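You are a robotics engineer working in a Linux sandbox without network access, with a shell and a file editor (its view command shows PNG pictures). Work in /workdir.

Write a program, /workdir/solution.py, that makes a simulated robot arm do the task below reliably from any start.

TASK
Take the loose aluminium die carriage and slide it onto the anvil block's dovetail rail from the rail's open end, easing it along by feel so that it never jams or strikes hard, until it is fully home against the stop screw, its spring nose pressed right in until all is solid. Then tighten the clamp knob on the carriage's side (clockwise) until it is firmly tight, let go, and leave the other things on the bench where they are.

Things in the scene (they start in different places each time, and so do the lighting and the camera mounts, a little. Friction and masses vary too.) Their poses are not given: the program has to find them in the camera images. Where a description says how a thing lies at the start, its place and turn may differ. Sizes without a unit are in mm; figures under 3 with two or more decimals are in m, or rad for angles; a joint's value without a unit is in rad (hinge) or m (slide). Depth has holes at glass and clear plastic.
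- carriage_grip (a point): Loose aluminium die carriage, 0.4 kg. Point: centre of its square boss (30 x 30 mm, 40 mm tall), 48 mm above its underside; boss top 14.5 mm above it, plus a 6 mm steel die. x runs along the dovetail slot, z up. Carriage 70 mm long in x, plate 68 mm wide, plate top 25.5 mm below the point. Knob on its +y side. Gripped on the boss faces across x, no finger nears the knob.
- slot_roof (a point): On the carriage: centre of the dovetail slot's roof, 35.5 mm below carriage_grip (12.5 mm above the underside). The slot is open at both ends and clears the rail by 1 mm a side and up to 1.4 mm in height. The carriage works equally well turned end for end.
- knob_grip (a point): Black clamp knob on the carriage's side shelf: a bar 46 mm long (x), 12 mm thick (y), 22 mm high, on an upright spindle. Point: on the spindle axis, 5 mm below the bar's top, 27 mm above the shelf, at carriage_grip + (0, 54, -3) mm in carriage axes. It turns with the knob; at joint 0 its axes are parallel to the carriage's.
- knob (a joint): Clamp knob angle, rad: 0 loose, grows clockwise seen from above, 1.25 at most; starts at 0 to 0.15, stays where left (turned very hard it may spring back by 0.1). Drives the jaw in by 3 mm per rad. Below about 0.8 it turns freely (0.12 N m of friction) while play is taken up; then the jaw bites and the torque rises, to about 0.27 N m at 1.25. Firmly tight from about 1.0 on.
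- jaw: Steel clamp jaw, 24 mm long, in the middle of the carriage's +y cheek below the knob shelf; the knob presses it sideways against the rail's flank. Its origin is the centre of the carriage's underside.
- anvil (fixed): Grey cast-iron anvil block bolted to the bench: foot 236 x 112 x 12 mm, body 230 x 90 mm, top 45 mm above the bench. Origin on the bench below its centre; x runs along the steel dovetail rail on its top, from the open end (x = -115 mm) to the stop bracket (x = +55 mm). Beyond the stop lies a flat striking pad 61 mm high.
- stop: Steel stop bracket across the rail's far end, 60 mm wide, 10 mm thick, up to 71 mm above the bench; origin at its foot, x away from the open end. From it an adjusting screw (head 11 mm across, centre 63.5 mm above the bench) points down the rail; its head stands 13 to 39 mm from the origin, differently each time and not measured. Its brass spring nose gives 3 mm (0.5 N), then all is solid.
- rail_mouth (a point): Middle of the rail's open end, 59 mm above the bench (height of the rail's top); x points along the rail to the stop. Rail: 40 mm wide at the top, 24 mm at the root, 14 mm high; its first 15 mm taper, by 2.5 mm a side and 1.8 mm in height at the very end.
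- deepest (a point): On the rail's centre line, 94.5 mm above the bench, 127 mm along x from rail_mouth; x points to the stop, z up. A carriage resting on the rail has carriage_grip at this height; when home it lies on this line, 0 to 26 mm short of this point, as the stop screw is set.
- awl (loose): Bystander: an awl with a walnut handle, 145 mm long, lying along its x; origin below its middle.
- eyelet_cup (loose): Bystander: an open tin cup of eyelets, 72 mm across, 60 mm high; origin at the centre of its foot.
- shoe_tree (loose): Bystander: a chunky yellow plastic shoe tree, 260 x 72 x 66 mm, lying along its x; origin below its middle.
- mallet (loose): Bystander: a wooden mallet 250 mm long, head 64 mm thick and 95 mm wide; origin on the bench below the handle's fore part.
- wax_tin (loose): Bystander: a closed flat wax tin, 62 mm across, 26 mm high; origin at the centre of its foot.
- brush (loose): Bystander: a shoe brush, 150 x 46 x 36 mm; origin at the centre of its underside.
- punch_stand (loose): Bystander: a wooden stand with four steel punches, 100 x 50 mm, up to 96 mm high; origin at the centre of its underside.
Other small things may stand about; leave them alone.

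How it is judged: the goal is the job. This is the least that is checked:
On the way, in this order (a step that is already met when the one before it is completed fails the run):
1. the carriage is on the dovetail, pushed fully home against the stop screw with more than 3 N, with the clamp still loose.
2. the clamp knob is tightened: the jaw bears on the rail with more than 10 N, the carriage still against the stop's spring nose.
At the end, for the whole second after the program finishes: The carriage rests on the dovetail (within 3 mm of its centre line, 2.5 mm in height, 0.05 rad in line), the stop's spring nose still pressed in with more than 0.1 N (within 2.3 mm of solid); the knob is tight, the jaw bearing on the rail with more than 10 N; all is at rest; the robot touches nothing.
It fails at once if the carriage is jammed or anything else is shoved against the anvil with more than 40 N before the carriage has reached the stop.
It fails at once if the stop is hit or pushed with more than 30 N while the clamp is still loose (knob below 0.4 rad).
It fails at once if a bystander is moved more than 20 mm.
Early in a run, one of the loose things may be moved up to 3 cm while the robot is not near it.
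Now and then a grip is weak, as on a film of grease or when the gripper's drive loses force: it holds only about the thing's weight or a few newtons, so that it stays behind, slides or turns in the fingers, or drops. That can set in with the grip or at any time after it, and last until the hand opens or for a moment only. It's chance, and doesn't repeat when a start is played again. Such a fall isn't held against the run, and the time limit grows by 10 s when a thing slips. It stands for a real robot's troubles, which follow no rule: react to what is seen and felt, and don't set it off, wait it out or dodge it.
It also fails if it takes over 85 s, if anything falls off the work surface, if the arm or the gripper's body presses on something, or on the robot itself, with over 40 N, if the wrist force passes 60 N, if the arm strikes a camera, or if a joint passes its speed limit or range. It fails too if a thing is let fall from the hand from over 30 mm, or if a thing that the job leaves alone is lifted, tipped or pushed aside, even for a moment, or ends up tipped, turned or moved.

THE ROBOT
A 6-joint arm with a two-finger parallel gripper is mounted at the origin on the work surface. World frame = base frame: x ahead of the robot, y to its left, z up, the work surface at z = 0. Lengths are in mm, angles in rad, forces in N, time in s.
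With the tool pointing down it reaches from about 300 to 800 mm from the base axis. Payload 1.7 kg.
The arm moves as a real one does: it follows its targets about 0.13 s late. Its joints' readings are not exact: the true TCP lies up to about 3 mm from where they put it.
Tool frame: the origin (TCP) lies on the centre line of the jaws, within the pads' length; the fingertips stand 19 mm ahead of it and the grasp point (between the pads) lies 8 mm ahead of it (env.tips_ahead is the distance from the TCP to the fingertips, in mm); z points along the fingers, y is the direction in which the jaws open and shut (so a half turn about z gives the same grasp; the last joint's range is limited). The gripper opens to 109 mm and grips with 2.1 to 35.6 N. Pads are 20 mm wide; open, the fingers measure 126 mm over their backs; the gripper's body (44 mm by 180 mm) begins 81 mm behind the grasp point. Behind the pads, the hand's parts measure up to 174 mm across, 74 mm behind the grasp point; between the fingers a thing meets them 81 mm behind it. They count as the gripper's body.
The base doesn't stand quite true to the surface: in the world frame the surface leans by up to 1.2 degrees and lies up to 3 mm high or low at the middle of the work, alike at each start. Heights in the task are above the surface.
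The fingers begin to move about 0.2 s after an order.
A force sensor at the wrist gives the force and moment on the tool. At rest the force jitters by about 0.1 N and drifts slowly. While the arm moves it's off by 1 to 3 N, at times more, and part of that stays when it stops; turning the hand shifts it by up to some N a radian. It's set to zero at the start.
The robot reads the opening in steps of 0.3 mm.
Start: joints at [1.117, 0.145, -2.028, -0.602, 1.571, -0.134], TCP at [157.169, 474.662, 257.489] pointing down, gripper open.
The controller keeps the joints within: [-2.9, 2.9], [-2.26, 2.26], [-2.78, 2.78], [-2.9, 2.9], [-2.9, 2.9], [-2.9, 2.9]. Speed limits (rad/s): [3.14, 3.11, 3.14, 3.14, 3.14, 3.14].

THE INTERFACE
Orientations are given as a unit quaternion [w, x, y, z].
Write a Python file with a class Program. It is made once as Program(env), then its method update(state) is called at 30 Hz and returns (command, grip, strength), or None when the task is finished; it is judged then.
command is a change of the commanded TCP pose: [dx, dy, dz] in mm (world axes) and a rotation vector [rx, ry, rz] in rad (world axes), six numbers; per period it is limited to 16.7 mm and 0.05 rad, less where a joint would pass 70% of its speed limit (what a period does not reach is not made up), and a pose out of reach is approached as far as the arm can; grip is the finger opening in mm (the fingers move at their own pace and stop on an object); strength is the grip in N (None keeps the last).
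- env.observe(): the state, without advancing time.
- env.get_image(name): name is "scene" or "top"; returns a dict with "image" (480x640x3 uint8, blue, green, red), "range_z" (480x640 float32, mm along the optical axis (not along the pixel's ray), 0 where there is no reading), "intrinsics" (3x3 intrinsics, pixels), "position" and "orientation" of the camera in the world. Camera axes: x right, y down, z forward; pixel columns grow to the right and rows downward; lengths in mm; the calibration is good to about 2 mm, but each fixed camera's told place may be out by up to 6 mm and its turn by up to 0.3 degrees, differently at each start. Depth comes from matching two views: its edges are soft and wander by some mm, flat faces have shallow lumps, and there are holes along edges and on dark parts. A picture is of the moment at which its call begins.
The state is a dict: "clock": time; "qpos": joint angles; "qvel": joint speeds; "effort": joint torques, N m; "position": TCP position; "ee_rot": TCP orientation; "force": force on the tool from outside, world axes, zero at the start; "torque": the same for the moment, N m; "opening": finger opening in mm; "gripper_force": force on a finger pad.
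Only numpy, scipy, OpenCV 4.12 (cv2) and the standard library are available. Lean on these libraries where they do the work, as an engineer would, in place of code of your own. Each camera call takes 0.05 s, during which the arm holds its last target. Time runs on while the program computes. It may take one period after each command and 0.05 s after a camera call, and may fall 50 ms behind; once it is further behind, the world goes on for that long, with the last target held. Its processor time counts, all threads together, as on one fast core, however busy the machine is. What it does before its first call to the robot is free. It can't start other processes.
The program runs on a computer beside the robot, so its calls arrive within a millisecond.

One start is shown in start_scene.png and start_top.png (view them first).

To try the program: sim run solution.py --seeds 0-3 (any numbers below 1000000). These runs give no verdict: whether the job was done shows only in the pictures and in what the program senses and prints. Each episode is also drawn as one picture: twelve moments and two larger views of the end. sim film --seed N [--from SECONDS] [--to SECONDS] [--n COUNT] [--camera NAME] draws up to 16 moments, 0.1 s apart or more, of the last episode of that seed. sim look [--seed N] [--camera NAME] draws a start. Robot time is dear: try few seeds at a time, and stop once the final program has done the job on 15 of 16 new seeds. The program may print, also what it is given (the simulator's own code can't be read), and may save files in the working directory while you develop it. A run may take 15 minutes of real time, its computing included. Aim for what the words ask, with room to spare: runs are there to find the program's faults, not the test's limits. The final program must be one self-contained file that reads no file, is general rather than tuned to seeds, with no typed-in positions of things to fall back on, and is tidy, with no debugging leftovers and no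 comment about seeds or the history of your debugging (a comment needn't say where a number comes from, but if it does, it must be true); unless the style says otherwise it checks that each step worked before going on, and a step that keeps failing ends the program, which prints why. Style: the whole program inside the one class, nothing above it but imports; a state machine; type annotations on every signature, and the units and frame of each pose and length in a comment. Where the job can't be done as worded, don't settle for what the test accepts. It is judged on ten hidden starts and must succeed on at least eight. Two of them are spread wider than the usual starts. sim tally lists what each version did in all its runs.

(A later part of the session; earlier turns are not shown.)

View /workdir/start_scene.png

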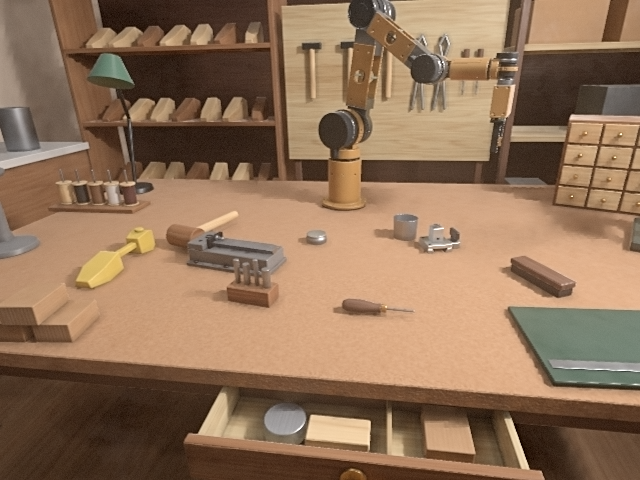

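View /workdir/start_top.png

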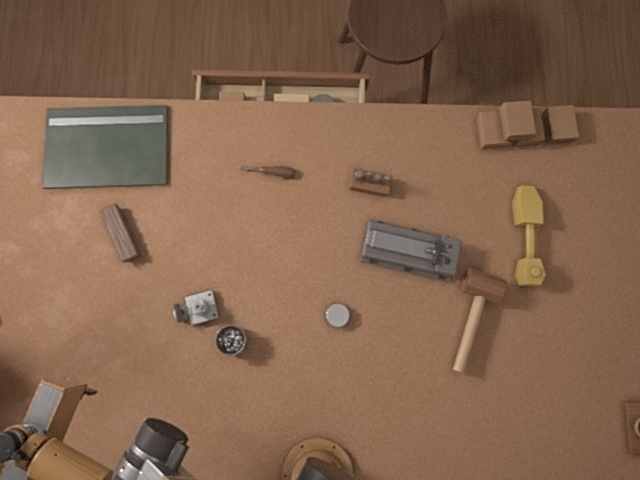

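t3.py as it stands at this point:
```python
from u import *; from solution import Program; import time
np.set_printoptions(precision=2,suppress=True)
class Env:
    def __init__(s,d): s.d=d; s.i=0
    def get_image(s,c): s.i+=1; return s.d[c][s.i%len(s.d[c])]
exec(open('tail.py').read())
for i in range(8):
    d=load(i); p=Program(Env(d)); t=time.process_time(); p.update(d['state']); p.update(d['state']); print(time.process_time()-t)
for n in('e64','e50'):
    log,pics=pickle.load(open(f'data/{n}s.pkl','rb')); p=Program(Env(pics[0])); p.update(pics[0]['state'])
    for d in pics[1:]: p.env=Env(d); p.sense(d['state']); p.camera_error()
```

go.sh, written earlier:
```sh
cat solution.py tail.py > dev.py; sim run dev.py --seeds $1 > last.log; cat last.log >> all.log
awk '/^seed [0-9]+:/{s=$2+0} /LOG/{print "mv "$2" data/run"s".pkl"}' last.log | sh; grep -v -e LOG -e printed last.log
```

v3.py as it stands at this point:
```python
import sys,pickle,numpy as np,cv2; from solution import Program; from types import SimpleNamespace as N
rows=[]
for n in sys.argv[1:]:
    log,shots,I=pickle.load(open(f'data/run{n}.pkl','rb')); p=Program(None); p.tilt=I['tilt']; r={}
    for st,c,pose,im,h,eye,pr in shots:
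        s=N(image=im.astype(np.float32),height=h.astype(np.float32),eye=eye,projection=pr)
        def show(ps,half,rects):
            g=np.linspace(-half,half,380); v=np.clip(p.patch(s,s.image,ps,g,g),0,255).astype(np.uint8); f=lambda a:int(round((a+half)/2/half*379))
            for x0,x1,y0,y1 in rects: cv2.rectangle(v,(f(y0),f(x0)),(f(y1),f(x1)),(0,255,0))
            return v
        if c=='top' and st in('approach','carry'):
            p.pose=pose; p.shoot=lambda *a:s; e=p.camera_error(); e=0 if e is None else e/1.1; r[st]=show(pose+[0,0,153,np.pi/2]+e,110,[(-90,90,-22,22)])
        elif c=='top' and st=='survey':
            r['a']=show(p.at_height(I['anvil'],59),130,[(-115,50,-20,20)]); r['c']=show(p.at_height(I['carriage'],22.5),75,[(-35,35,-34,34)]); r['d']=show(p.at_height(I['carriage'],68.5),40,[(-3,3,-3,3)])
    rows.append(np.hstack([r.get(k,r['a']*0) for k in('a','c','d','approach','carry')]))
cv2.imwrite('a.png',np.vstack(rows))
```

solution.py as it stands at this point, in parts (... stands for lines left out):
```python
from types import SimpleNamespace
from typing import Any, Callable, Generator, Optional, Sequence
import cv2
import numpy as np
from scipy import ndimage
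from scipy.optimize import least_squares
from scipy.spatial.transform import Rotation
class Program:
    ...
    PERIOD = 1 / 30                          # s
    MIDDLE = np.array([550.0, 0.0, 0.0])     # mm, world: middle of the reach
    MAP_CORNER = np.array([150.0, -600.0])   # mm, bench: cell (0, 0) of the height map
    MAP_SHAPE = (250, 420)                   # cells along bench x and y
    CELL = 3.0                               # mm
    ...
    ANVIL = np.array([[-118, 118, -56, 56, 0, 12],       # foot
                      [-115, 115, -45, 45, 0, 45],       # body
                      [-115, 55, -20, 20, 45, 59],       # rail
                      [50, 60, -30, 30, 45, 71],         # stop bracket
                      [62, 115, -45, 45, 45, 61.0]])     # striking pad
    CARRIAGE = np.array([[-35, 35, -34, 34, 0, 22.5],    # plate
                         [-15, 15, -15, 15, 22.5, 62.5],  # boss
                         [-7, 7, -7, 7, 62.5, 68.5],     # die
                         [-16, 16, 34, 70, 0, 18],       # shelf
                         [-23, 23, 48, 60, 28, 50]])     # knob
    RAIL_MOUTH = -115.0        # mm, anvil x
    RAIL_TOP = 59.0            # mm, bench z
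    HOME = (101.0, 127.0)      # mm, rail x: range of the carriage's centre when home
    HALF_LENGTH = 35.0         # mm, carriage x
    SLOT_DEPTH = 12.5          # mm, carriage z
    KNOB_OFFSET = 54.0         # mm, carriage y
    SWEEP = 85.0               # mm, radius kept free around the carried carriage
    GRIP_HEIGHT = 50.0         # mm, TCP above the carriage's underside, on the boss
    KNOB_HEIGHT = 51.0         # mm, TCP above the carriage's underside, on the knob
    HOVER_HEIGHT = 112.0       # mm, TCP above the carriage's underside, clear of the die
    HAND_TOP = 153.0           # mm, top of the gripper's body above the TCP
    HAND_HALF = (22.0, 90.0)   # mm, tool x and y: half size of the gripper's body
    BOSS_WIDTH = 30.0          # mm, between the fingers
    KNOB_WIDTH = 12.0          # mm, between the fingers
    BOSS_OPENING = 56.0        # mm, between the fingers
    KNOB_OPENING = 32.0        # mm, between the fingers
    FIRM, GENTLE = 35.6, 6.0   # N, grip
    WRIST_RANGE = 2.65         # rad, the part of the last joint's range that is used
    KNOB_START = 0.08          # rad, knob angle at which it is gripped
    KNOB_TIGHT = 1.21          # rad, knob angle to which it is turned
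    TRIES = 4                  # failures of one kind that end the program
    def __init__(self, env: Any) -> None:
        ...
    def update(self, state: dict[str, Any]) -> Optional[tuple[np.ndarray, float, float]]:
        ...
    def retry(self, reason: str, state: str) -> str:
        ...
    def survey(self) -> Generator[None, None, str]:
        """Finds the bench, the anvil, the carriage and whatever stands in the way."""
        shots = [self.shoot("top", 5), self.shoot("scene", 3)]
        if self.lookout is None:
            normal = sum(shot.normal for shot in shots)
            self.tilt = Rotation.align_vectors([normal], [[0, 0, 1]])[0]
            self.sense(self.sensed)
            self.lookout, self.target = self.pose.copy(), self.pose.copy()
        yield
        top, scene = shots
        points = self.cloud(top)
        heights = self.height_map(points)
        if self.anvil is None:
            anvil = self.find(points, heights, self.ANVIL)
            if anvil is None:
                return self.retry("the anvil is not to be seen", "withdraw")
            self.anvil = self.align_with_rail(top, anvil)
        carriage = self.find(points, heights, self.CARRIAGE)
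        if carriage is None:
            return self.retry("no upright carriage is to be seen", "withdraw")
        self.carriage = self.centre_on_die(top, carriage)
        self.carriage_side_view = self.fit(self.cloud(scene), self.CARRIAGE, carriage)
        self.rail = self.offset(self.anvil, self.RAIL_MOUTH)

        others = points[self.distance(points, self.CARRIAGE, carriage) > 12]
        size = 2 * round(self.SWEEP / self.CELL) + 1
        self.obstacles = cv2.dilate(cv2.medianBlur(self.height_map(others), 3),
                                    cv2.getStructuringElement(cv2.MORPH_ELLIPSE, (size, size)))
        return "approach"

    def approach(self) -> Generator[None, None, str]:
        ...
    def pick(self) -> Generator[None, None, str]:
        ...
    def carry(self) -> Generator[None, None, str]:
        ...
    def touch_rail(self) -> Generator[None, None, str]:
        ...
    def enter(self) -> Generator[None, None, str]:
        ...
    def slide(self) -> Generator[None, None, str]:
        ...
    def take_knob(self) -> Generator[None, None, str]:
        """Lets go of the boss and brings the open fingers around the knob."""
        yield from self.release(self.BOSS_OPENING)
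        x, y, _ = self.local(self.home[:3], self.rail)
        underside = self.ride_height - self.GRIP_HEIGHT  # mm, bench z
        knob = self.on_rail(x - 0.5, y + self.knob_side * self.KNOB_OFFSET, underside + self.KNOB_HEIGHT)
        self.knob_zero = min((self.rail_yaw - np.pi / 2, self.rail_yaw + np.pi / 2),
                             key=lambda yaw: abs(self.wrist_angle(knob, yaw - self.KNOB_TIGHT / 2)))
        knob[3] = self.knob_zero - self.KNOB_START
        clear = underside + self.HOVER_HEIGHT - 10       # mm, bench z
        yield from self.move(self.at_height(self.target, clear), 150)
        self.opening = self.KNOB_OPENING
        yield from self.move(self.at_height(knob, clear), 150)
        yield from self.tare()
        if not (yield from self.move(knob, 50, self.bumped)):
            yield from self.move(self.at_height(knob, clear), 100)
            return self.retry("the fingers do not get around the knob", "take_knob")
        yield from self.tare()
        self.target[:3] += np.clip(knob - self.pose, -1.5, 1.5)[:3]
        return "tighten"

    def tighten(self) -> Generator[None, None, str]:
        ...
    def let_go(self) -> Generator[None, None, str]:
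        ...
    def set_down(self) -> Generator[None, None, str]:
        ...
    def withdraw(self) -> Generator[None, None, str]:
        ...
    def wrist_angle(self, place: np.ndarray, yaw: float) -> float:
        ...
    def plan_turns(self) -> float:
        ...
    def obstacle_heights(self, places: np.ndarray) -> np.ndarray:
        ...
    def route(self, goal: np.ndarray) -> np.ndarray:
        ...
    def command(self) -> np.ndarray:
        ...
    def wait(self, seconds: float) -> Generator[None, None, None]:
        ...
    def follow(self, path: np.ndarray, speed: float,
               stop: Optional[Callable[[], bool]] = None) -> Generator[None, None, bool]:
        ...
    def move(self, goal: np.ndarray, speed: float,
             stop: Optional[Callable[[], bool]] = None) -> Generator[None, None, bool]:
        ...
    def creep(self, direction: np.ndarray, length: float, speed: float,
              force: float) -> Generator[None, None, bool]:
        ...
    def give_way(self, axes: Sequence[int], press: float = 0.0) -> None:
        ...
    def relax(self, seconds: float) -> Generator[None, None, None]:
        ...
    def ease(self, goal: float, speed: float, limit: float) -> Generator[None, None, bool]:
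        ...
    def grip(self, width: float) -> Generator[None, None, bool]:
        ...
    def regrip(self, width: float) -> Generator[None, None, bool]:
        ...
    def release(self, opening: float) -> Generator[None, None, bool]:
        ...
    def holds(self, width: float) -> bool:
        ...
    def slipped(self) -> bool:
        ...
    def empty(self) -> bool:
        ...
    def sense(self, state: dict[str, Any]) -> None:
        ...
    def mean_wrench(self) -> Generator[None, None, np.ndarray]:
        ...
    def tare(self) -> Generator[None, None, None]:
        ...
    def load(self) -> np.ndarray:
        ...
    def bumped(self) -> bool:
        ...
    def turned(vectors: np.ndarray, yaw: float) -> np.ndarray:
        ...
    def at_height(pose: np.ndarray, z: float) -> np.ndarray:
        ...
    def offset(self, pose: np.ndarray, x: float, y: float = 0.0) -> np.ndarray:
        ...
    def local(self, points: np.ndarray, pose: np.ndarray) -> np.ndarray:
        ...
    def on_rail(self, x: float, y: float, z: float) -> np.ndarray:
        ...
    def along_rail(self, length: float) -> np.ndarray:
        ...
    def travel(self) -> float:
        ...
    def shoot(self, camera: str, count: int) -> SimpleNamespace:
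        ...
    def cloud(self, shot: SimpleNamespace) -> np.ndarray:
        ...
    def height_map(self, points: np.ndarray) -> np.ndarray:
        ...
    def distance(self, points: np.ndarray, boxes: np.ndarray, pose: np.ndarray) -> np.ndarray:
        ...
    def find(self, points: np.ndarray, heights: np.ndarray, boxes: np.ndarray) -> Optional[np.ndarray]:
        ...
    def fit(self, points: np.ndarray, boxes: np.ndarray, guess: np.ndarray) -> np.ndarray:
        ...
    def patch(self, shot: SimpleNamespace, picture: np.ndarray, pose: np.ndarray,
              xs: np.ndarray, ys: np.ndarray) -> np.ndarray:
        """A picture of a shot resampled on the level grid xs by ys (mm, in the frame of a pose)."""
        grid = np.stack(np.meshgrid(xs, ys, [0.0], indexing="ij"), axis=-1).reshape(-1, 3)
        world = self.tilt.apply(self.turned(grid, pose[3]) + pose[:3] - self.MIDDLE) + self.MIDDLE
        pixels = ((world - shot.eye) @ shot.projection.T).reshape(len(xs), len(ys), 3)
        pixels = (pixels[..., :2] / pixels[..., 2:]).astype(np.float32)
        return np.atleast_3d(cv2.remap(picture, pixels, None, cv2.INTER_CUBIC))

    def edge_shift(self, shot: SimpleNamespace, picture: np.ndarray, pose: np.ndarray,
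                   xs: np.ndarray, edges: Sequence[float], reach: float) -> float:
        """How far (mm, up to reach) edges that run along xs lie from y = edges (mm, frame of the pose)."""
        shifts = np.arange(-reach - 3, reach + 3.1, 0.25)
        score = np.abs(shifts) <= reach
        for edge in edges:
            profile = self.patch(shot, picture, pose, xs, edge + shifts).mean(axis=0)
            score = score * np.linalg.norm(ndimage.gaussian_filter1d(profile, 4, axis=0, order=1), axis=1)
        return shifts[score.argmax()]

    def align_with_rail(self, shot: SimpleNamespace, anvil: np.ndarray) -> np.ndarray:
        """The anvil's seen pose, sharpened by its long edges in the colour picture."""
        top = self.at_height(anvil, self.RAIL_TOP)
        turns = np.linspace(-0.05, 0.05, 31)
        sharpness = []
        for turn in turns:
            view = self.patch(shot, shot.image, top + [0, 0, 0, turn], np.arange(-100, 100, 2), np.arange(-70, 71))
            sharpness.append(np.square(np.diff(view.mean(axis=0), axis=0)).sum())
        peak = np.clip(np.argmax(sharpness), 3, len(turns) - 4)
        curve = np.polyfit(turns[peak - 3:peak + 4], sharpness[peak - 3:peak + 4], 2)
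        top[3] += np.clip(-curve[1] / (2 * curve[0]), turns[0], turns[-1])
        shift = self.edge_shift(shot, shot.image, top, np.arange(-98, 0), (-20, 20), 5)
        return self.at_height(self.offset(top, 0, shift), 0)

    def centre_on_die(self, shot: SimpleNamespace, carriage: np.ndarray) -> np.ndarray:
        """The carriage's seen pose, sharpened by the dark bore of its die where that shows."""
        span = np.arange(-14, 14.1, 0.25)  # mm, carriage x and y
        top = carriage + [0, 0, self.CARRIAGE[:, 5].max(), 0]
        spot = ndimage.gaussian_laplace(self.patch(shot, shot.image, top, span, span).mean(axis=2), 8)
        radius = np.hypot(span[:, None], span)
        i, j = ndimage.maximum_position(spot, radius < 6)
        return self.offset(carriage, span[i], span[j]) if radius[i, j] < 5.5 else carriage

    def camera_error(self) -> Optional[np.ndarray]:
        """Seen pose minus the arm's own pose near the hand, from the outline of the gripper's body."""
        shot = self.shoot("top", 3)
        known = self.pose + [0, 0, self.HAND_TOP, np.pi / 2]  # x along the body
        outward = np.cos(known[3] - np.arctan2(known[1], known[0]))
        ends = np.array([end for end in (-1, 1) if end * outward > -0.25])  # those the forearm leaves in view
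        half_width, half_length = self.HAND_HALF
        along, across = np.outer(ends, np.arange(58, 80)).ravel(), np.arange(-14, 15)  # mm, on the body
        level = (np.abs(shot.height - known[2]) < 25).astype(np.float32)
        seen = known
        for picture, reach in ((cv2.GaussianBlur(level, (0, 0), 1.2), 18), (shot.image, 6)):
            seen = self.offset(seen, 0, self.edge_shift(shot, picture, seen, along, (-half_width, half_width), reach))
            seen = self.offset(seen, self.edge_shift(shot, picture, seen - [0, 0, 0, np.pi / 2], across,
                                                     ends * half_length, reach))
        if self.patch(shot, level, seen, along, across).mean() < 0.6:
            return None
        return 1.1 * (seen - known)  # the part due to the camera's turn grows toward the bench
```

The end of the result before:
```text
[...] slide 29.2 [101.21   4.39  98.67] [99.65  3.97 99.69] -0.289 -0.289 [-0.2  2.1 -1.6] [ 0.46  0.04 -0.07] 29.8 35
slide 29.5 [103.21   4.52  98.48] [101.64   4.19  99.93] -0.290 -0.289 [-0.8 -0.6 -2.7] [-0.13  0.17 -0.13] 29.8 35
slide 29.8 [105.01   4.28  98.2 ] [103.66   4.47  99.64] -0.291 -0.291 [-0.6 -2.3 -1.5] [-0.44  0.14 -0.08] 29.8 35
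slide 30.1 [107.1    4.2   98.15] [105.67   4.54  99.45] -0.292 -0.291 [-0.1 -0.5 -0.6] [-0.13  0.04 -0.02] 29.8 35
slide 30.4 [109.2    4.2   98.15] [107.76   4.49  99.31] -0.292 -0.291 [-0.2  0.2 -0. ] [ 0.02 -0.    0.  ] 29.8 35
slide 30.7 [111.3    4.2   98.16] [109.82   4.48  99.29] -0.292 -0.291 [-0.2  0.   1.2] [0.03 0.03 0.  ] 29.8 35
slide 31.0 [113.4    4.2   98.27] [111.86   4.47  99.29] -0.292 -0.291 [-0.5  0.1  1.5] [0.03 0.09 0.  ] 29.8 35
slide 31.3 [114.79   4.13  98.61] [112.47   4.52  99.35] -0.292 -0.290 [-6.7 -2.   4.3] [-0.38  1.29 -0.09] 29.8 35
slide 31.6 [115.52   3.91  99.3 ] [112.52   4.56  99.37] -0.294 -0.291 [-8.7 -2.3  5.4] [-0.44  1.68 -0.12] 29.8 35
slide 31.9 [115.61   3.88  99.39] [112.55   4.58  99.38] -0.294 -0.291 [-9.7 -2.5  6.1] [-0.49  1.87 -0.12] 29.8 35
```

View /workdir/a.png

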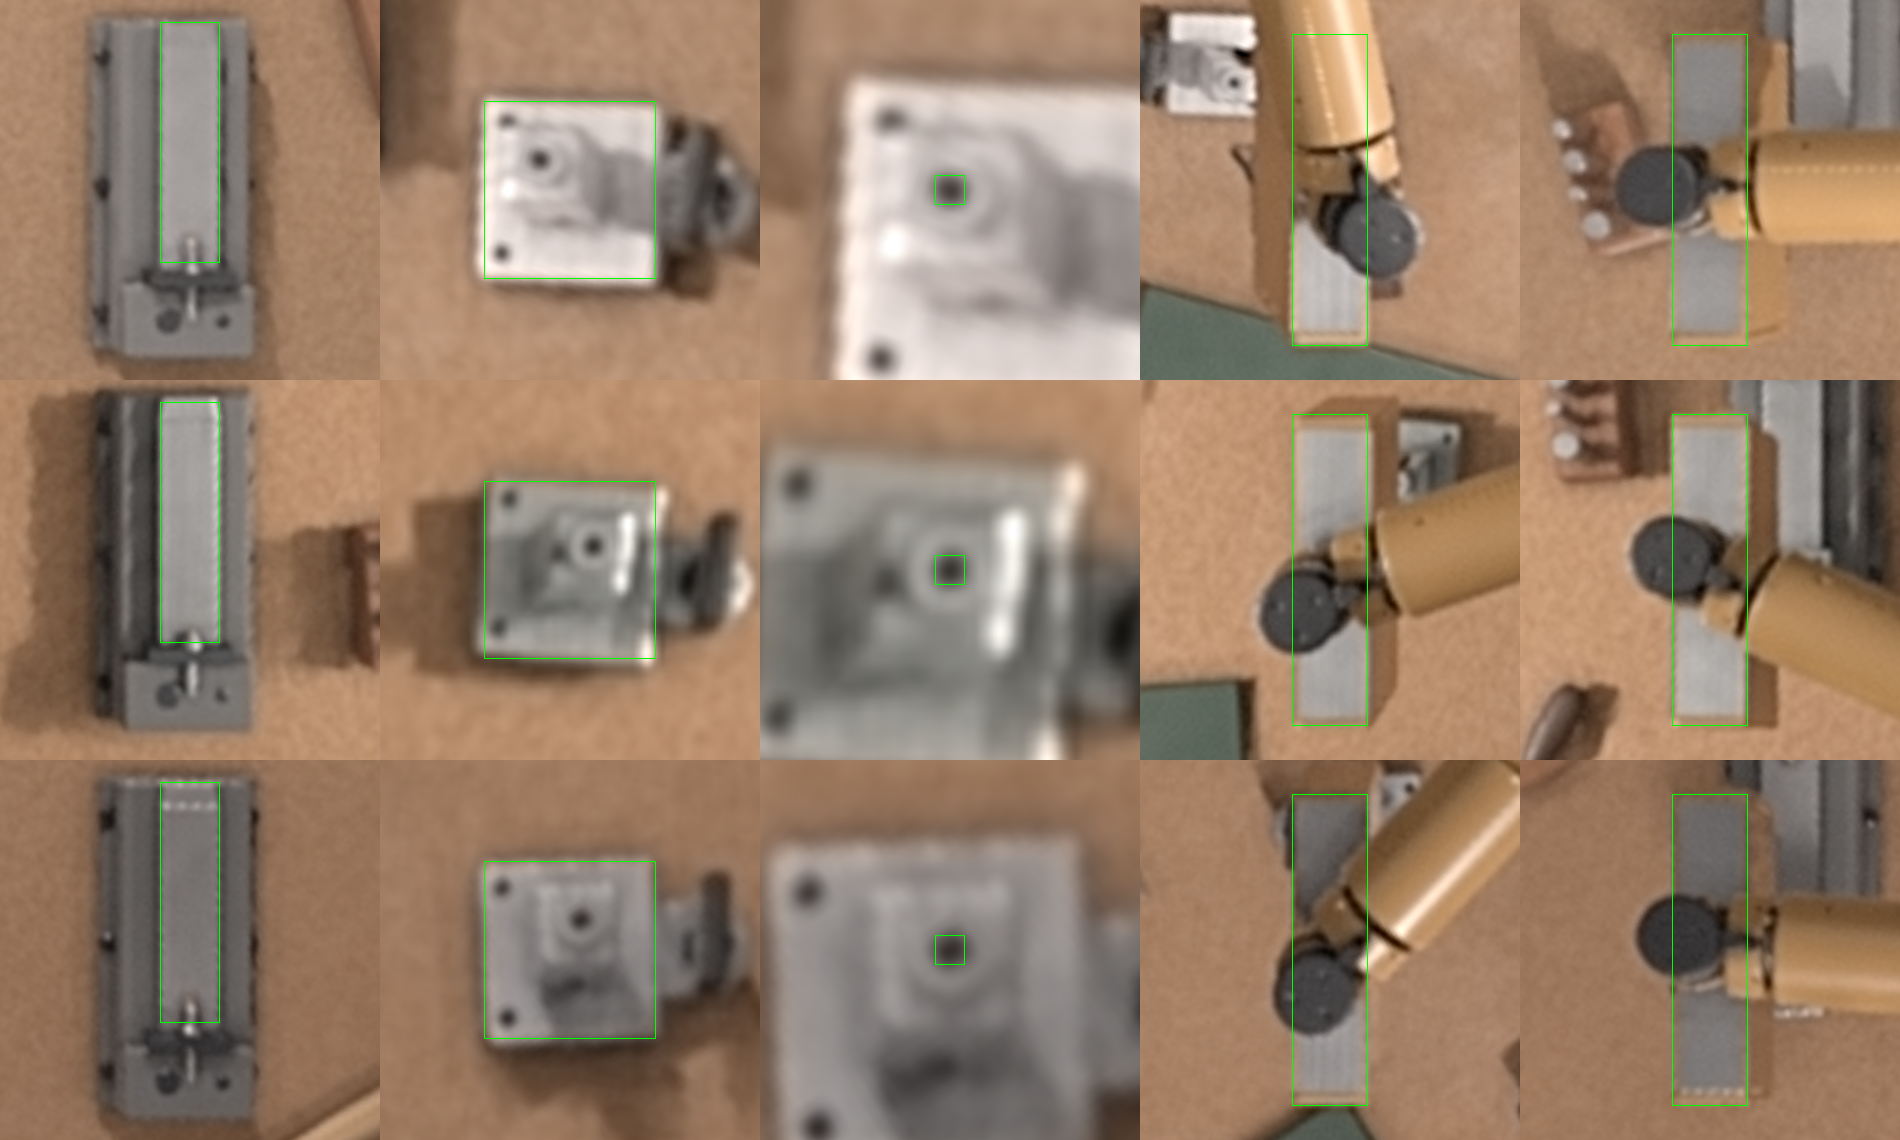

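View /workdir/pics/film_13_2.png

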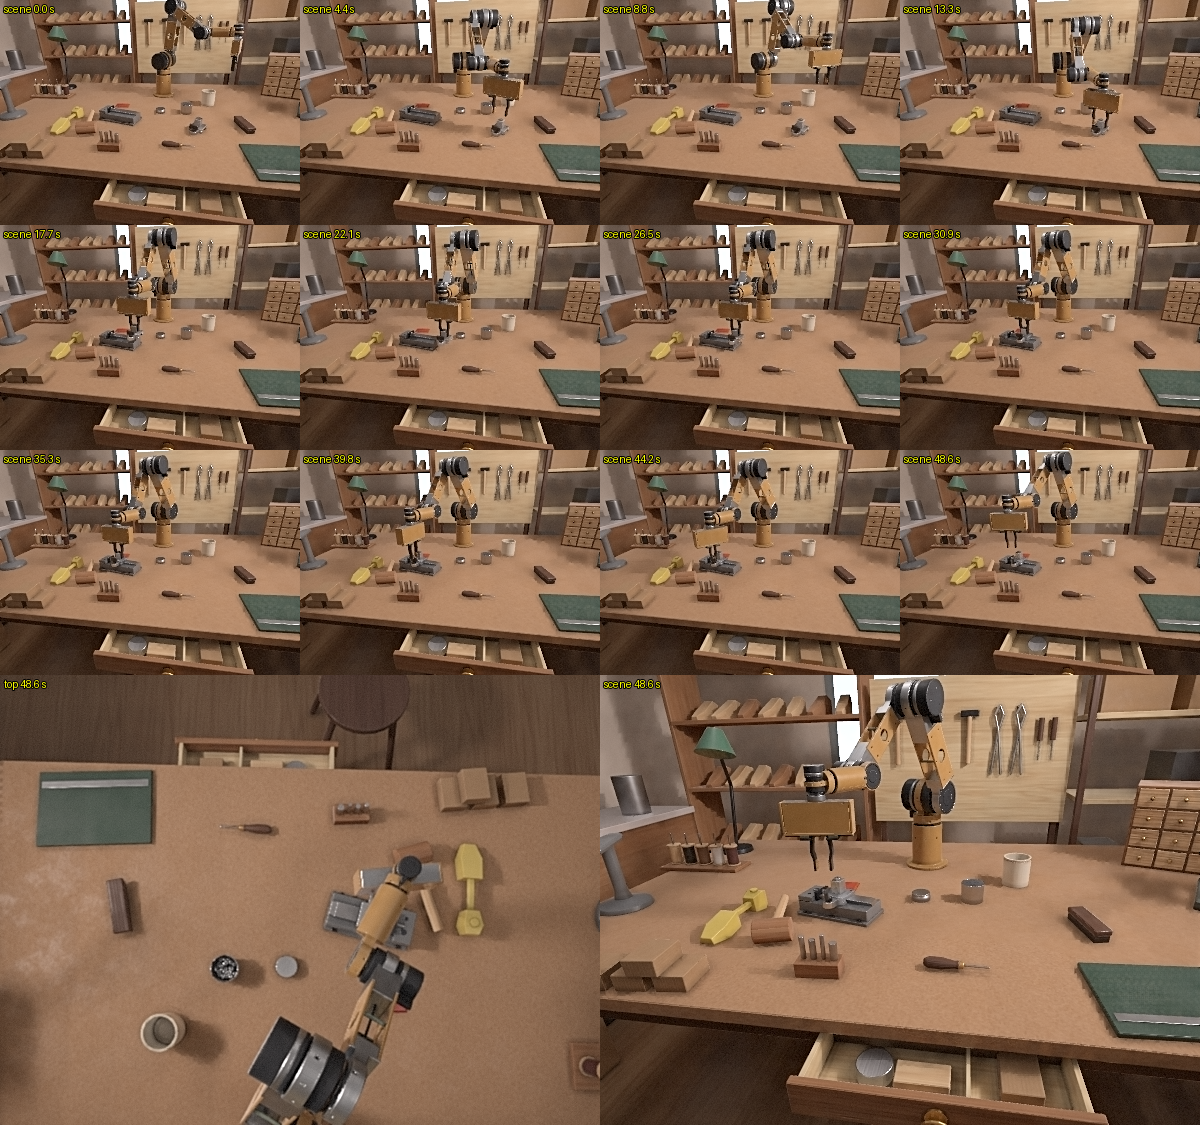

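```bash
cd /workdir; cat > v4.py <<'E'
import sys,pickle,numpy as np,cv2; from solution import Program; from types import SimpleNamespace as N
rows=[]
for n in sys.argv[1:]:
    log,shots,I=pickle.load(open(f'data/run{n}.pkl','rb')); p=Program(None); p.tilt=I['tilt']
    for st,c,pose,im,h,eye,pr in shots:
        s=N(image=im.astype(np.float32),height=h.astype(np.float32),eye=eye,projection=pr)
        if c=='top' and st in('approach','carry'):
            p.pose=pose; p.shoot=lambda *a:s; k=pose+[0,0,153,np.pi/2]+p.camera_error()/1.1
            end=np.sign(np.cos(k[3]-np.arctan2(k[1],k[0]))); g=np.linspace(-35,35,560); r=[]
            for ps,xs,ys in((k,end*np.arange(62,80),g),(k-[0,0,0,np.pi/2],np.arange(-14,15),g-85),(k-[0,0,0,np.pi/2],np.arange(-14,15),g+85)):
                pf=p.patch(s,s.image,ps,xs,ys).mean(0); v=np.full((220,560,3),255,np.uint8); v[:20]=np.clip(pf,0,255)
                for a in range(-30,31,5): v[20:,int((a+35)*8)]=120 if a==0 else 220
                lv=p.patch(s,(abs(s.height-k[2])<25).astype(np.float32),ps,xs,ys).mean(0)[:,0]*60
                for y,col in((pf[:,0],(255,0,0)),(pf[:,2],(0,0,255)),(pf[:,0]-pf[:,2]+120,(0,0,0)),(lv,(0,160,0))): cv2.polylines(v,[np.c_[np.arange(560),215-y*.75].astype(np.int32)],0,col)
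                r.append(v)
            rows.append(np.hstack(r))
cv2.imwrite('a.png',np.vstack(rows))
E
python3 v4.py 0 1 2
```

View /workdir/a.png

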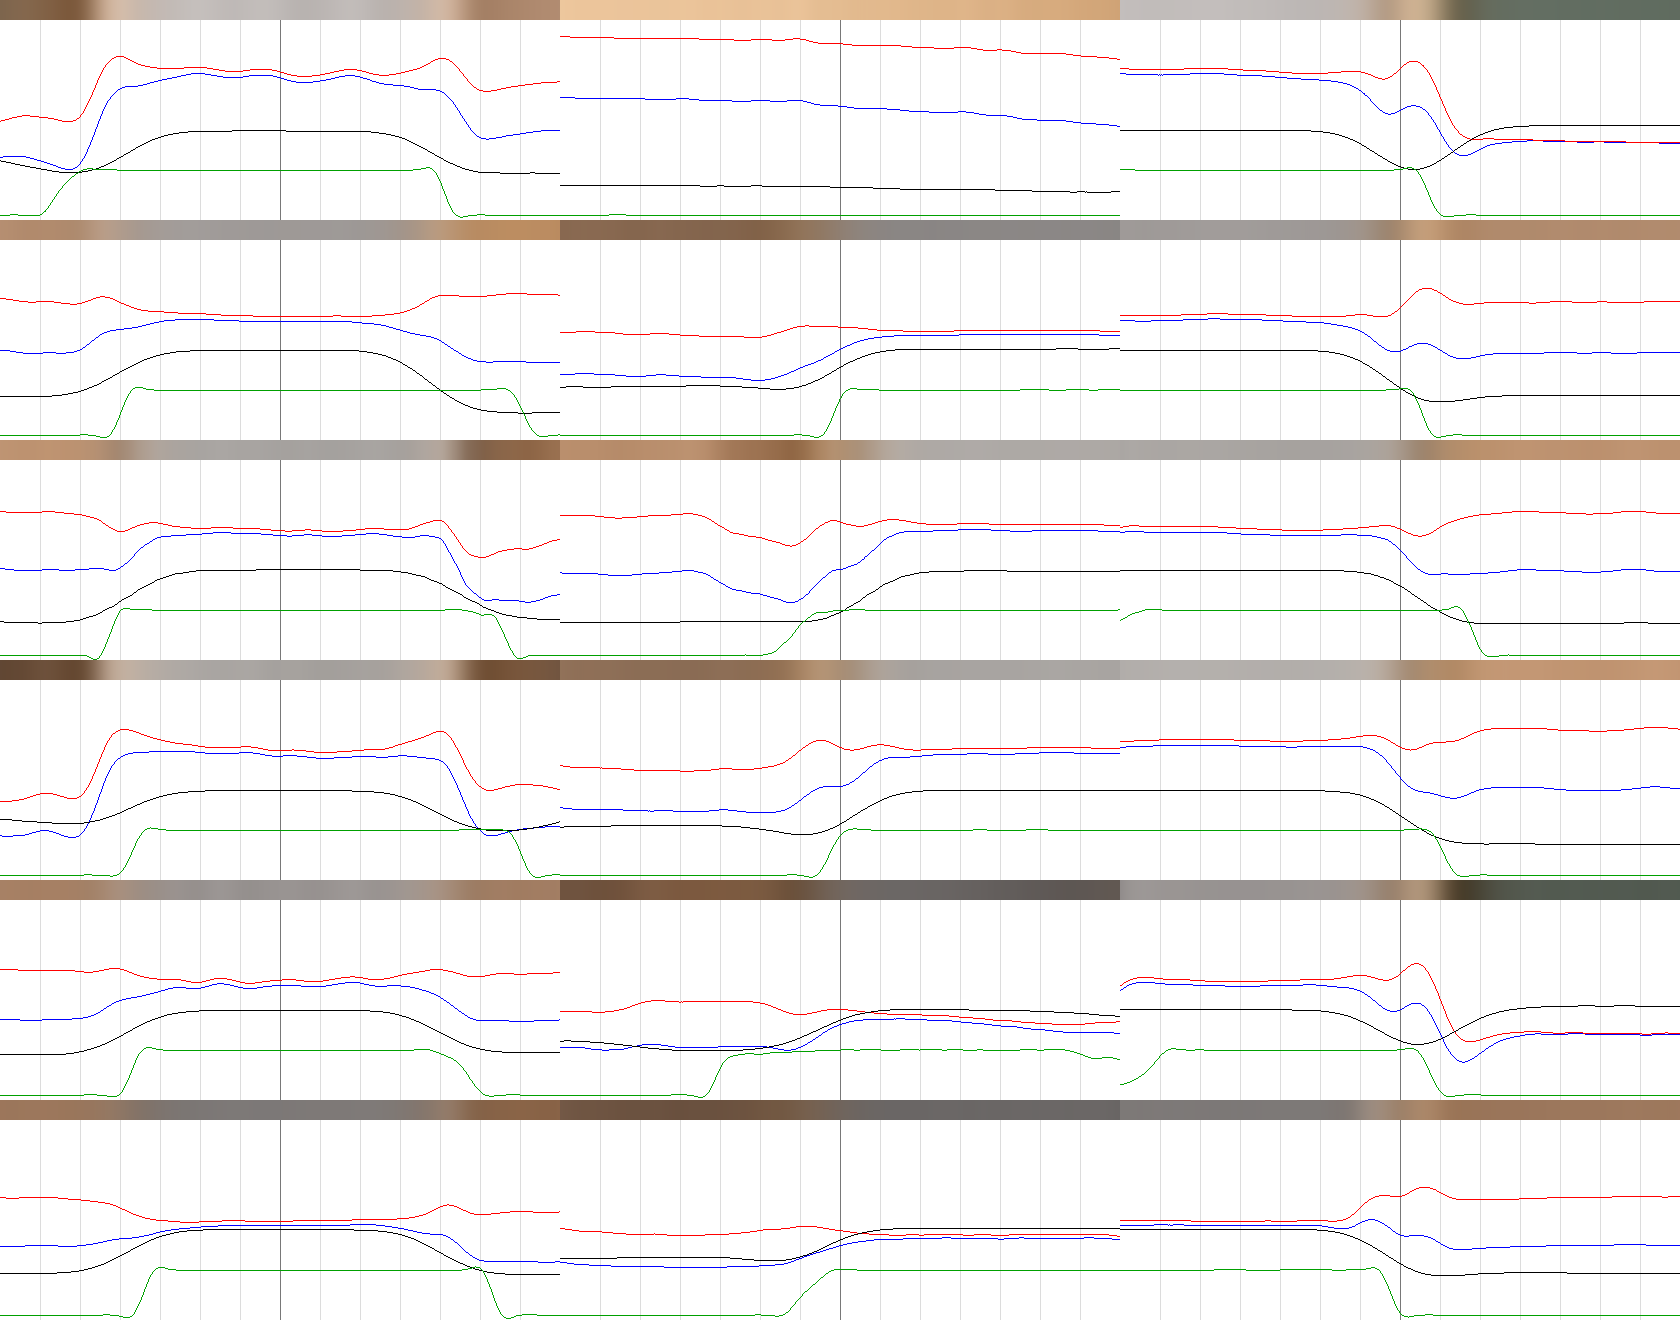

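```bash
cd /workdir; cat > ed.py <<'E'
s=open('solution.py').read()
def rep(a,b):
    global s
    assert s.count(a)==1,(s.count(a),a); s=s.replace(a,b)
def between(a,b,new):
    global s
    i=s.index(a); j=s.index(b,i) if b else len(s); s=s[:i]+new+s[j:]
def save(): open('solution.py','w').write(s)
E
cat > e1.py <<'E'
from ed import *
between('    def edge_shift(',None,'''    def edge_shift(self, shot: SimpleNamespace, picture: np.ndarray, pose: np.ndarray,
                   xs: np.ndarray, edges: Sequence[float], reach: float) -> float:
        """How far (mm, up to reach) a bright band along xs has its edges from y = edges (mm, pose's frame)."""
        shifts = np.arange(-reach - 3, reach + 3.1, 0.25)
        score = np.abs(shifts) <= reach
        for edge in edges:
            profile = self.patch(shot, picture, pose, xs, edge + shifts).mean(axis=(0, 2))
            score = score * np.maximum(-np.sign(edge) * ndimage.gaussian_filter1d(profile, 4, order=1), 0)
        return shifts[score.argmax()] if score.any() else 0.0

    def square_up(self, shot: SimpleNamespace, pose: np.ndarray, xs: np.ndarray, ys: np.ndarray,
                  axes: Sequence[int], reach: float) -> float:
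        """The yaw (rad, within reach) at which the edges on a grid (mm, pose's frame) run along its axes."""
        turns = np.linspace(-reach, reach, 31)
        sharpness = []
        for turn in turns:
            view = self.patch(shot, shot.image, pose + [0, 0, 0, turn], xs, ys)
            sharpness.append(sum(np.square(np.diff(view.mean(axis=axis), axis=0)).sum() for axis in axes))
        peak = np.clip(np.argmax(sharpness), 3, len(turns) - 4)
        curve = np.polyfit(turns[peak - 3:peak + 4], sharpness[peak - 3:peak + 4], 2)
        return pose[3] + np.clip(-curve[1] / (2 * curve[0]), -reach, reach)

    def sharpen_anvil(self, shot: SimpleNamespace, anvil: np.ndarray) -> np.ndarray:
        """The anvil's seen pose, bettered by the rail's edges in the colour picture."""
        top = self.at_height(anvil, self.RAIL_TOP)
        top[3] = self.square_up(shot, top, np.arange(-100, 100, 2), np.arange(-70, 71), (0,), 0.05)
        shift = self.edge_shift(shot, shot.image, top, np.arange(-98, 0), (-20, 20), 5)
        return self.at_height(self.offset(top, 0, shift), 0)

    def sharpen_carriage(self, shot: SimpleNamespace, carriage: np.ndarray) -> np.ndarray:
        """The carriage's seen pose, bettered by its plate's edges and the dark bore of its die."""
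        plate, die = (carriage + [0, 0, height, 0] for height in self.CARRIAGE[[0, 2], 5])
        die[3] = self.square_up(shot, plate, np.arange(-45, 46), np.arange(-45, 39), (0, 1), 0.15)
        span = np.arange(-14, 14.1, 0.25)  # mm, carriage x and y
        spot = ndimage.gaussian_laplace(self.patch(shot, shot.image, die, span, span).mean(axis=2), 8)
        radius = np.hypot(span[:, None], span)
        i, j = ndimage.maximum_position(spot, radius < 6.5)
        if radius[i, j] < 6:
            die = self.offset(die, span[i], span[j])
        return self.at_height(die, carriage[2])

    def camera_error(self) -> Optional[np.ndarray]:
        """Seen pose minus the arm's own pose near the hand, from the grey top of the gripper's body."""
        shot = self.shoot("top", 3)
        known = self.pose + [0, 0, self.HAND_TOP, np.pi / 2]  # x along the body
        outward = np.cos(known[3] - np.arctan2(known[1], known[0]))
        ends = np.array([end for end in (-1, 1) if end * outward > -0.25])  # those the forearm leaves in view
        half_width, half_length = self.HAND_HALF
        along, across = np.outer(ends, np.arange(58, 77)).ravel(), np.arange(-12, 13)  # mm, on the body
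        level = cv2.GaussianBlur((np.abs(shot.height - known[2]) < 25).astype(np.float32), (0, 0), 2)
        greyness = shot.image[..., 0] - shot.image[..., 2]
        seen = known
        for picture, reach in ((level, 20), (greyness, 9)):
            sides = (-half_width, half_width)
            seen = self.offset(seen, 0, self.edge_shift(shot, picture, seen, along, sides, reach))
            crosswise = seen - [0, 0, 0, np.pi / 2]
            seen = self.offset(seen, self.edge_shift(shot, picture, crosswise, across, ends * half_length, reach))
        if self.patch(shot, level, seen, along, across).mean() < 0.6:
            return None
        return 1.1 * (seen - known)  # the part due to the camera's turn grows toward the bench
''')
rep('self.align_with_rail(','self.sharpen_anvil('); rep('self.centre_on_die(','self.sharpen_carriage(')
rep("(22.0, 90.0)   # mm, tool x and y: half size of the gripper's body","(19.5, 84.0)   # mm, tool x and y: half size of that top's grey part")
rep('self.on_rail(x - 0.5,','self.on_rail(x,')
save()
E
python3 e1.py; sed -i 's/align_with_rail/sharpen_anvil/g;s/centre_on_die/sharpen_carriage/g' tail.py; python3 t3.py | grep -e rail -e die -e camerr
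cat > t4.py <<'E'
import sys,pickle,numpy as np,cv2; from solution import Program; from types import SimpleNamespace as N
np.set_printoptions(precision=2,suppress=True)
for n in sys.argv[1:]:
    log,shots,I=pickle.load(open(f'data/run{n}.pkl','rb')); p=Program(None); p.tilt=I['tilt']
    for st,c,pose,im,h,eye,pr in shots:
        s=N(image=im.astype(np.float32),height=h.astype(np.float32),eye=eye,projection=pr)
        if c=='top' and st in('approach','carry'):
            p.pose=pose; p.shoot=lambda *a:s; e=p.camera_error(); k=pose+[0,0,153,np.pi/2]+e/1.1; g=s.image[...,0]-s.image[...,2]
            print(n,st,e,'ends',np.array([p.edge_shift(s,g,k-[0,0,0,np.pi/2],np.arange(-12,13),[a],5) for a in(-84,84)]),'sides',np.array([p.edge_shift(s,g,k,b*np.arange(58,77),[a],5) for b in(-1,1) for a in(-19.5,19.5)]))
E
python3 t4.py 0 1 2
```

```text
  rail [-1.44  0.43  0.    0.15] tilt [ 3.88 -5.98  0.  ]
  die [ 2.71 -1.31  0.   -0.04]
  rail [-0.48 -0.13  0.   -0.84] tilt [ 5.52 -8.65  0.  ]
  die [-0.95 -2.17  0.   -0.07]
  rail [-0.24  0.06  0.    0.56] tilt [  3.83 -10.46   0.  ]
  die [-1.79 -0.77  0.    0.06]
  rail [-0.5  -0.03  0.    1.34] tilt [-1.57 -8.26  0.  ]
  die [-0.74 -3.28  0.    0.  ]
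  rail [0.   0.   0.   1.22] tilt [ 0.65 -6.02  0.  ]
  die [-0.86 -0.26  0.    0.03]
  rail [-1.24  0.16  0.    0.29] tilt [-0.13 -7.13  0.  ]
  die [ 1.05 -2.11  0.    0.05]
  rail [-0.25  0.02  0.   -0.26] tilt [-1.21 -9.55  0.  ]
  die [-1.01  0.78  0.   -0.02]
  rail [-0.74  0.12  0.   -0.63] tilt [ 1.03 -9.13  0.  ]
  die [-1.05 -1.7   0.   -0.02]
  camerr [-1.93 10.72  0.    0.  ]
  camerr [-1.1  12.38  0.    0.  ]
  camerr [9.9  2.48 0.   0.  ]
  camerr [9.9 5.5 0.  0. ]
0 approach [6.76 6.8  0.   0.  ] ends [0. 0.] sides [ 0.   -1.75  0.25 -0.75]
0 carry [7.76 2.   0.   0.  ] ends [-0.5   0.75] sides [-0.75  1.5  -0.5  -0.25]
1 approach [-3.97 13.25  0.    0.  ] ends [-1.25  0.  ] sides [ 0.25  0.75 -1.    1.75]
1 carry [-3.35 11.06  0.    0.  ] ends [0.   0.75] sides [ 0.25 -0.25 -1.5   1.  ]
2 approach [8.95 5.64 0.   0.  ] ends [-1.75  0.  ] sides [2.5  0.25 0.   0.  ]
2 carry [9.2  1.69 0.   0.  ] ends [-0.75  1.5 ] sides [-0.25  1.   -0.25 -0.25]
```

```bash
cd /workdir; sed -i 's/(19.5, 84.0)/(20.0, 84.7)/' solution.py; sh go.sh 3-8 | grep -v -e find -e 'None >' -e 'survey >'
```

```text
seed 3: ran (54.13 s, 1.36 s of it while the program computed)
  peaks (forces smoothed over 0.04 s; joint_speed as a share of its limit): {'wrist_N': 15.36, 'joint_speed': 0.42}
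      rail [-0.75 -0.04  0.    0.96] tilt [-1.55 -8.34  0.  ]
      die [-0.62 -3.5   0.    0.  ]
    Trying again at 4.9 s: the carriage has been moved.
    4.9 approach > withdraw at [-224.28   44.08  112.87   -1.06] F [-0.13  0.04  0.03] max [1.2  1.45 1.48] open 56.0
    8.3 withdraw > survey at [-411.68 -274.77  260.6     1.24] F [-0.23  0.18  0.12] max [0.97 1.32 1.06] open 56.0
      die [-0.21 -2.7   0.   -0.01]
      camerr [1.07 0.91 0.   0.  ]
    15.0 approach > pick at [-213.75   62.33   51.25   -1.06] F [ 0.24 -0.24 -0.1 ] max [1.13 1.01 1.25] open 56.0
    17.2 pick > carry at [-214.22   63.87   71.44   -1.06] F [-0.22  0.1  -5.15] max [0.54 1.   5.99] open 29.8
      weight [ 0.17  0.28 -5.16] com [ 0.7  14.33] side -1.0
      camerr [1.65 0.09 0.   0.  ]
    19.6 carry > touch_rail at [  9.51   2.01 126.18   0.05] F [-0.01 -0.09 -0.  ] max [1.54 2.79 7.78] open 29.8
    22.1 touch_rail > enter at [  9.55  -1.36 110.26   0.05] F [ 0.28 -0.31 -1.  ] max [0.33 0.76 5.71] open 29.8
      ride 96.49
    32.2 enter > slide at [-14.47   5.08  97.87   0.05] F [-0.59 -1.28 -1.19] max [8.   2.75 2.6 ] open 29.8
    41.6 slide > take_knob at [117.3    3.99  97.28   0.07] F [-9.92 -3.17  0.26] max [10.02  7.88 11.67] open 29.8
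    46.7 take_knob > tighten at [117.01 -49.72  98.49   1.54] F [-0.   -0.05 -0.02] max [9.96 3.24 6.13] open 31.9
    Knob tightened to 1.21 rad with 0.26 N m.
    51.3 tighten > let_go at [117.02 -53.77  98.04   0.41] F [-5.34 -1.15 -1.47] max [10.38 12.34 13.66] open 11.8
    52.8 let_go > done at [116.12 -54.15 175.91   0.4 ] F [0.31 0.04 0.  ] max [5.37 1.27 3.86] open 31.9
seed 4: ran (40.39 s, 0.84 s of it while the program computed)
  peaks (forces smoothed over 0.04 s; joint_speed as a share of its limit): {'wrist_N': 11.81, 'joint_speed': 0.42}
      rail [-0.24  0.06  0.    1.26] tilt [ 0.81 -5.88  0.  ]
      die [-0.9   0.09  0.    0.  ]
      camerr [-4.88  1.85  0.    0.  ]
    6.4 approach > pick at [-222.49 -242.65   51.4     0.89] F [ 0.28 -0.02  0.09] max [1.54 1.   1.01] open 56.0
    8.5 pick > carry at [-223.08 -241.46   71.36    0.89] F [-0.33  0.03 -4.79] max [1.25 3.45 5.78] open 29.8
      weight [ 0.11 -0.35 -4.84] com [-1.5  14.44] side -1.0
      camerr [-3.2   0.82  0.    0.  ]
    11.1 carry > touch_rail at [ 10.05  -3.26 125.92  -0.25] F [0.   0.11 0.06] max [1.6  1.28 6.18] open 29.8
    13.5 touch_rail > enter at [  9.58   0.1  110.76  -0.25] F [ 0.32  0.05 -0.28] max [0.78 0.74 5.37] open 29.8
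      ride 98.17
    19.8 enter > slide at [-14.05   0.29  98.19  -0.25] F [-1.62  5.96 -3.88] max [ 4.12 10.24 10.92] open 29.8
    27.7 slide > take_knob at [109.51   1.08  98.18  -0.25] F [-9.45 -1.34  1.2 ] max [9.61 5.96 3.88] open 29.8
    32.8 take_knob > tighten at [109.26 -52.8  100.12   1.24] F [0.05 0.01 0.1 ] max [9.58 1.37 5.64] open 31.9
    Knob tightened to 1.21 rad with 0.24 N m.
    37.6 tighten > let_go at [109.58 -52.71  99.89   0.11] F [-8.13  1.61  1.17] max [10.27  4.94  6.99] open 11.8
    39.1 let_go > done at [108.82 -51.05 184.38   0.1 ] F [-0.64 -0.07  0.02] max [8.24 1.68 1.21] open 31.9
seed 5: ran (42.1 s, 0.88 s of it while the program computed)
  peaks (forces smoothed over 0.04 s; joint_speed as a share of its limit): {'wrist_N': 18.51, 'joint_speed': 0.41}
      rail [-0.99  0.13  0.    0.38] tilt [ 0.04 -7.08  0.  ]
      die [ 1.48 -2.37  0.    0.03]
      camerr [1.55 3.57 0.   0.  ]
    6.5 approach > pick at [-312.8   -51.24   51.27   -0.55] F [-0.    0.01 -0.2 ] max [1.77 2.07 1.03] open 56.0
    8.7 pick > carry at [-313.35  -49.87   71.41   -0.55] F [-0.16  0.05 -3.98] max [1.26 2.7  4.92] open 29.8
      weight [-0.21 -0.08 -4.06] com [ 2.57 18.96] side 1.0
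      camerr [0.56 2.15 0.   0.  ]
    11.2 carry > touch_rail at [  7.16  -0.42 125.3   -0.13] F [ 0.07 -0.05 -0.07] max [1.29 1.24 6.33] open 29.8
    13.7 touch_rail > enter at [  9.44  -0.86 110.06  -0.13] F [ 0.08 -0.53 -1.12] max [0.46 1.36 6.11] open 29.8
      ride 96.93
    19.8 enter > slide at [-14.64   2.32  96.97  -0.13] F [-5.41 -9.57  9.26] max [ 5.93 10.47 12.21] open 29.8
    28.7 slide > take_knob at [104.2    2.39  96.94  -0.15] F [-10.1   -3.72  12.42] max [10.15 11.46 12.42] open 29.8
    33.8 take_knob > tighten at [103.82  56.58  98.88   1.36] F [-0.01  0.07  0.02] max [10.1   3.73 12.42] open 31.9
    Knob tightened to 1.21 rad with 0.25 N m.
    39.3 tighten > let_go at [104.75  57.35  99.1    0.23] F [-9.14  1.95  0.12] max [11.66  7.42  8.24] open 11.8
    40.8 let_go > done at [107.36  59.07 178.11   0.22] F [-0.06  0.63  0.24] max [9.6  2.35 2.09] open 31.9
seed 6: ran (38.13 s, 0.71 s of it while the program computed)
  peaks (forces smoothed over 0.04 s; joint_speed as a share of its limit): {'wrist_N': 11.96, 'joint_speed': 0.41}
      rail [-0.25  0.02  0.   -0.29] tilt [-1.18 -9.65  0.  ]
      die [-1.01  0.78  0.   -0.03]
      camerr [-4.32  2.44  0.    0.  ]
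    6.3 approach > pick at [-289.38   12.57   51.33   -0.46] F [0.03 0.04 0.44] max [2.19 1.43 1.43] open 56.0
    8.4 pick > carry at [-289.72   14.03   71.43   -0.46] F [-0.02  0.08 -5.21] max [1.51 1.72 6.07] open 29.8
      weight [ 0.07  0.07 -5.26] com [-1.11 14.01] side 1.0
      camerr [-1.83  1.5   0.    0.  ]
    10.8 carry > touch_rail at [  7.99  -1.83 126.19  -0.07] F [-0.1  -0.09 -0.02] max [1.59 1.81 8.2 ] open 29.8
    13.4 touch_rail > enter at [  9.58  -1.27 109.81  -0.07] F [-0.17 -0.18 -0.95] max [0.38 0.82 5.04] open 29.8
      ride 96.05
    19.6 enter > slide at [-14.     1.52  96.44  -0.07] F [-0.5   2.88 -1.88] max [1.7  6.31 8.52] open 29.8
    25.4 slide > take_knob at [97.04  2.06 96.37 -0.07] F [-9.87  0.76 -0.41] max [9.87 2.88 5.52] open 29.8
    30.5 take_knob > tighten at [96.72 56.28 98.01  1.42] F [ 0.03 -0.1   0.05] max [9.87 1.2  5.86] open 31.9
    Knob tightened to 1.21 rad with 0.28 N m.
    35.3 tighten > let_go at [97.52 55.43 98.29  0.29] F [-7.88  0.7   0.94] max [10.47 10.43 11.02] open 11.8
    36.8 let_go > done at [ 97.18  56.85 175.83   0.28] F [ 0.51  0.78 -0.3 ] max [7.98 2.18 8.21] open 31.9
seed 7: ran (40.89 s, 0.78 s of it while the program computed)
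  peaks (forces smoothed over 0.04 s; joint_speed as a share of its limit): {'wrist_N': 11.52, 'joint_speed': 0.42}
      rail [-0.49  0.08  0.   -0.65] tilt [ 0.99 -9.26  0.  ]
      die [-0.63 -1.96  0.   -0.03]
      camerr [-3.45  2.78  0.    0.  ]
    6.1 approach > pick at [-282.42 -106.77   51.34    1.02] F [-0.11 -0.12  0.14] max [1.3  1.55 1.53] open 56.0
    8.3 pick > carry at [-282.97 -105.74   71.37    1.02] F [ 0.28  0.09 -5.44] max [2.54 3.23 6.22] open 29.8
      weight [-0.13  0.14 -5.46] com [ 0.25 10.31] side -1.0
      camerr [-0.64  1.21  0.    0.  ]
    11.4 carry > touch_rail at [  8.49  -0.42 126.64  -0.16] F [-0.05  0.   -0.04] max [1.57 1.78 8.43] open 29.8
    13.9 touch_rail > enter at [  9.69  -0.66 109.79  -0.16] F [ 0.19 -0.36 -0.96] max [0.27 0.97 5.39] open 29.8
      ride 96.86
    19.0 enter > slide at [-14.28  -0.49  97.42  -0.16] F [-0.45 -2.17 -1.91] max [1.46 2.31 1.91] open 29.8
    28.0 slide > take_knob at [117.66  -1.79  96.99  -0.15] F [-9.6  -0.32  1.23] max [9.72 2.39 2.14] open 29.8
    33.1 take_knob > tighten at [117.49 -55.6   98.82   1.34] F [ 0.03 -0.03  0.05] max [9.76 0.64 5.92] open 31.9
    Knob tightened to 1.21 rad with 0.24 N m.
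    38.1 tighten > let_go at [117.53 -56.22  98.96   0.21] F [-10.71  -1.24   1.39] max [10.75  5.77 10.5 ] open 12.1
    39.6 let_go > done at [118.99 -53.76 183.22   0.19] F [ 0.48  0.04 -0.17] max [10.92  2.07  2.53] open 31.9
seed 8: ran (65.7 s, 1.38 s of it while the program computed)
  peaks (forces smoothed over 0.04 s; joint_speed as a share of its limit): {'wrist_N': 15.0, 'joint_speed': 0.41}
      rail [-1.72 -0.3   0.   -0.41] tilt [-1.34 -8.97  0.  ]
      die [-1.24 -3.1   0.   -0.01]
    Trying again at 3.9 s: the carriage has been moved.
    3.9 approach > withdraw at [-173.38   68.41  112.88    1.42] F [ 0.03 -0.04  0.02] max [0.95 1.43 0.89] open 56.0
    6.5 withdraw > survey at [-478.52 -270.8   262.8     1.25] F [-0.16 -0.72  0.1 ] max [1.09 1.6  1.13] open 56.0
      die [-2.3  -3.44  0.   -0.  ]
      camerr [1.99 0.25 0.   0.  ]
    12.4 approach > pick at [-173.63   80.82   51.21    1.42] F [0.22 0.18 0.04] max [1.2  1.86 1.35] open 56.0
    14.6 pick > carry at [-173.73   82.42   71.45    1.42] F [-0.09  0.16 -5.52] max [0.63 5.11 6.3 ] open 29.8
      weight [ 0.08  0.07 -5.46] com [ 0.71 14.76] side 1.0
      camerr [2.21 0.11 0.   0.  ]
    16.6 carry > touch_rail at [  9.26   1.82 125.49   0.17] F [ 0.02 -0.03  0.01] max [3.19 1.19 8.88] open 29.8
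    Trying again at 18.3 s: the carriage does not meet the rail's top where it should.
    18.3 touch_rail > set_down at [  9.4   -0.9  114.94   0.17] F [ 0.22 -0.02 -1.  ] max [0.5  0.96 5.67] open 29.8
    23.2 set_down > withdraw at [-97.87   2.01  54.52   0.17] F [ 1.18 -2.12  6.8 ] max [1.34 2.12 6.8 ] open 29.8
    26.4 withdraw > survey at [-478.23 -269.17  261.95    1.25] F [0.92 0.23 5.26] max [ 1.63  4.79 20.19] open 56.0
      die [-1.35 -2.51  0.   -0.02]
      camerr [1.04 0.46 0.   0.  ]
    32.3 approach > pick at [-96.65   2.83  51.23   0.17] F [ 0.02  0.25 -0.11] max [1.83 1.3  6.13] open 56.0
    34.4 pick > carry at [-96.58   4.35  71.21   0.17] F [-0.06  0.04 -5.27] max [4.6  2.27 6.16] open 29.8
      weight [ 0.01  0.11 -5.35] com [ 0.58 14.61] side 1.0
      camerr [1.94 0.06 0.   0.  ]
    36.5 carry > touch_rail at [  9.65   1.49 125.83   0.17] F [-0.09 -0.12 -0.16] max [1.66 4.09 7.55] open 29.8
    38.9 touch_rail > enter at [  9.31  -0.97 110.88   0.17] F [-0.06 -0.25 -0.67] max [0.29 0.79 4.61] open 29.8
      ride 97.22
    44.4 enter > slide at [-14.6    1.59  97.8    0.17] F [-0.24  0.18  0.1 ] max [1.76 5.75 2.63] open 29.8
    52.6 slide > take_knob at [114.45   1.54  97.22   0.17] F [-10.13  -2.29   5.04] max [10.27  2.33  5.08] open 29.8
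    57.7 take_knob > tighten at [114.17  55.83  99.18   1.66] F [ 0.04  0.06 -0.  ] max [10.14  2.43  6.13] open 31.9
    Knob tightened to 1.21 rad with 0.23 N m.
    62.8 tighten > let_go at [114.67  56.72  99.03   0.53] F [-7.85  1.47 -0.1 ] max [11.82  6.37  7.82] open 11.8
    64.3 let_go > done at [115.21  58.14 177.3    0.52] F [-0.93 -0.63 -0.01] max [7.92 1.89 2.21] open 31.9
seed 3 drawn, picture: /workdir/pics/film_19_3.png
seed 4 drawn, picture: /workdir/pics/film_19_4.png
seed 5 drawn, picture: /workdir/pics/film_19_5.png
seed 6 drawn, picture: /workdir/pics/film_19_6.png
seed 7 drawn, picture: /workdir/pics/film_19_7.png
seed 8 drawn, picture: /workdir/pics/film_19_8.png
6 run
```

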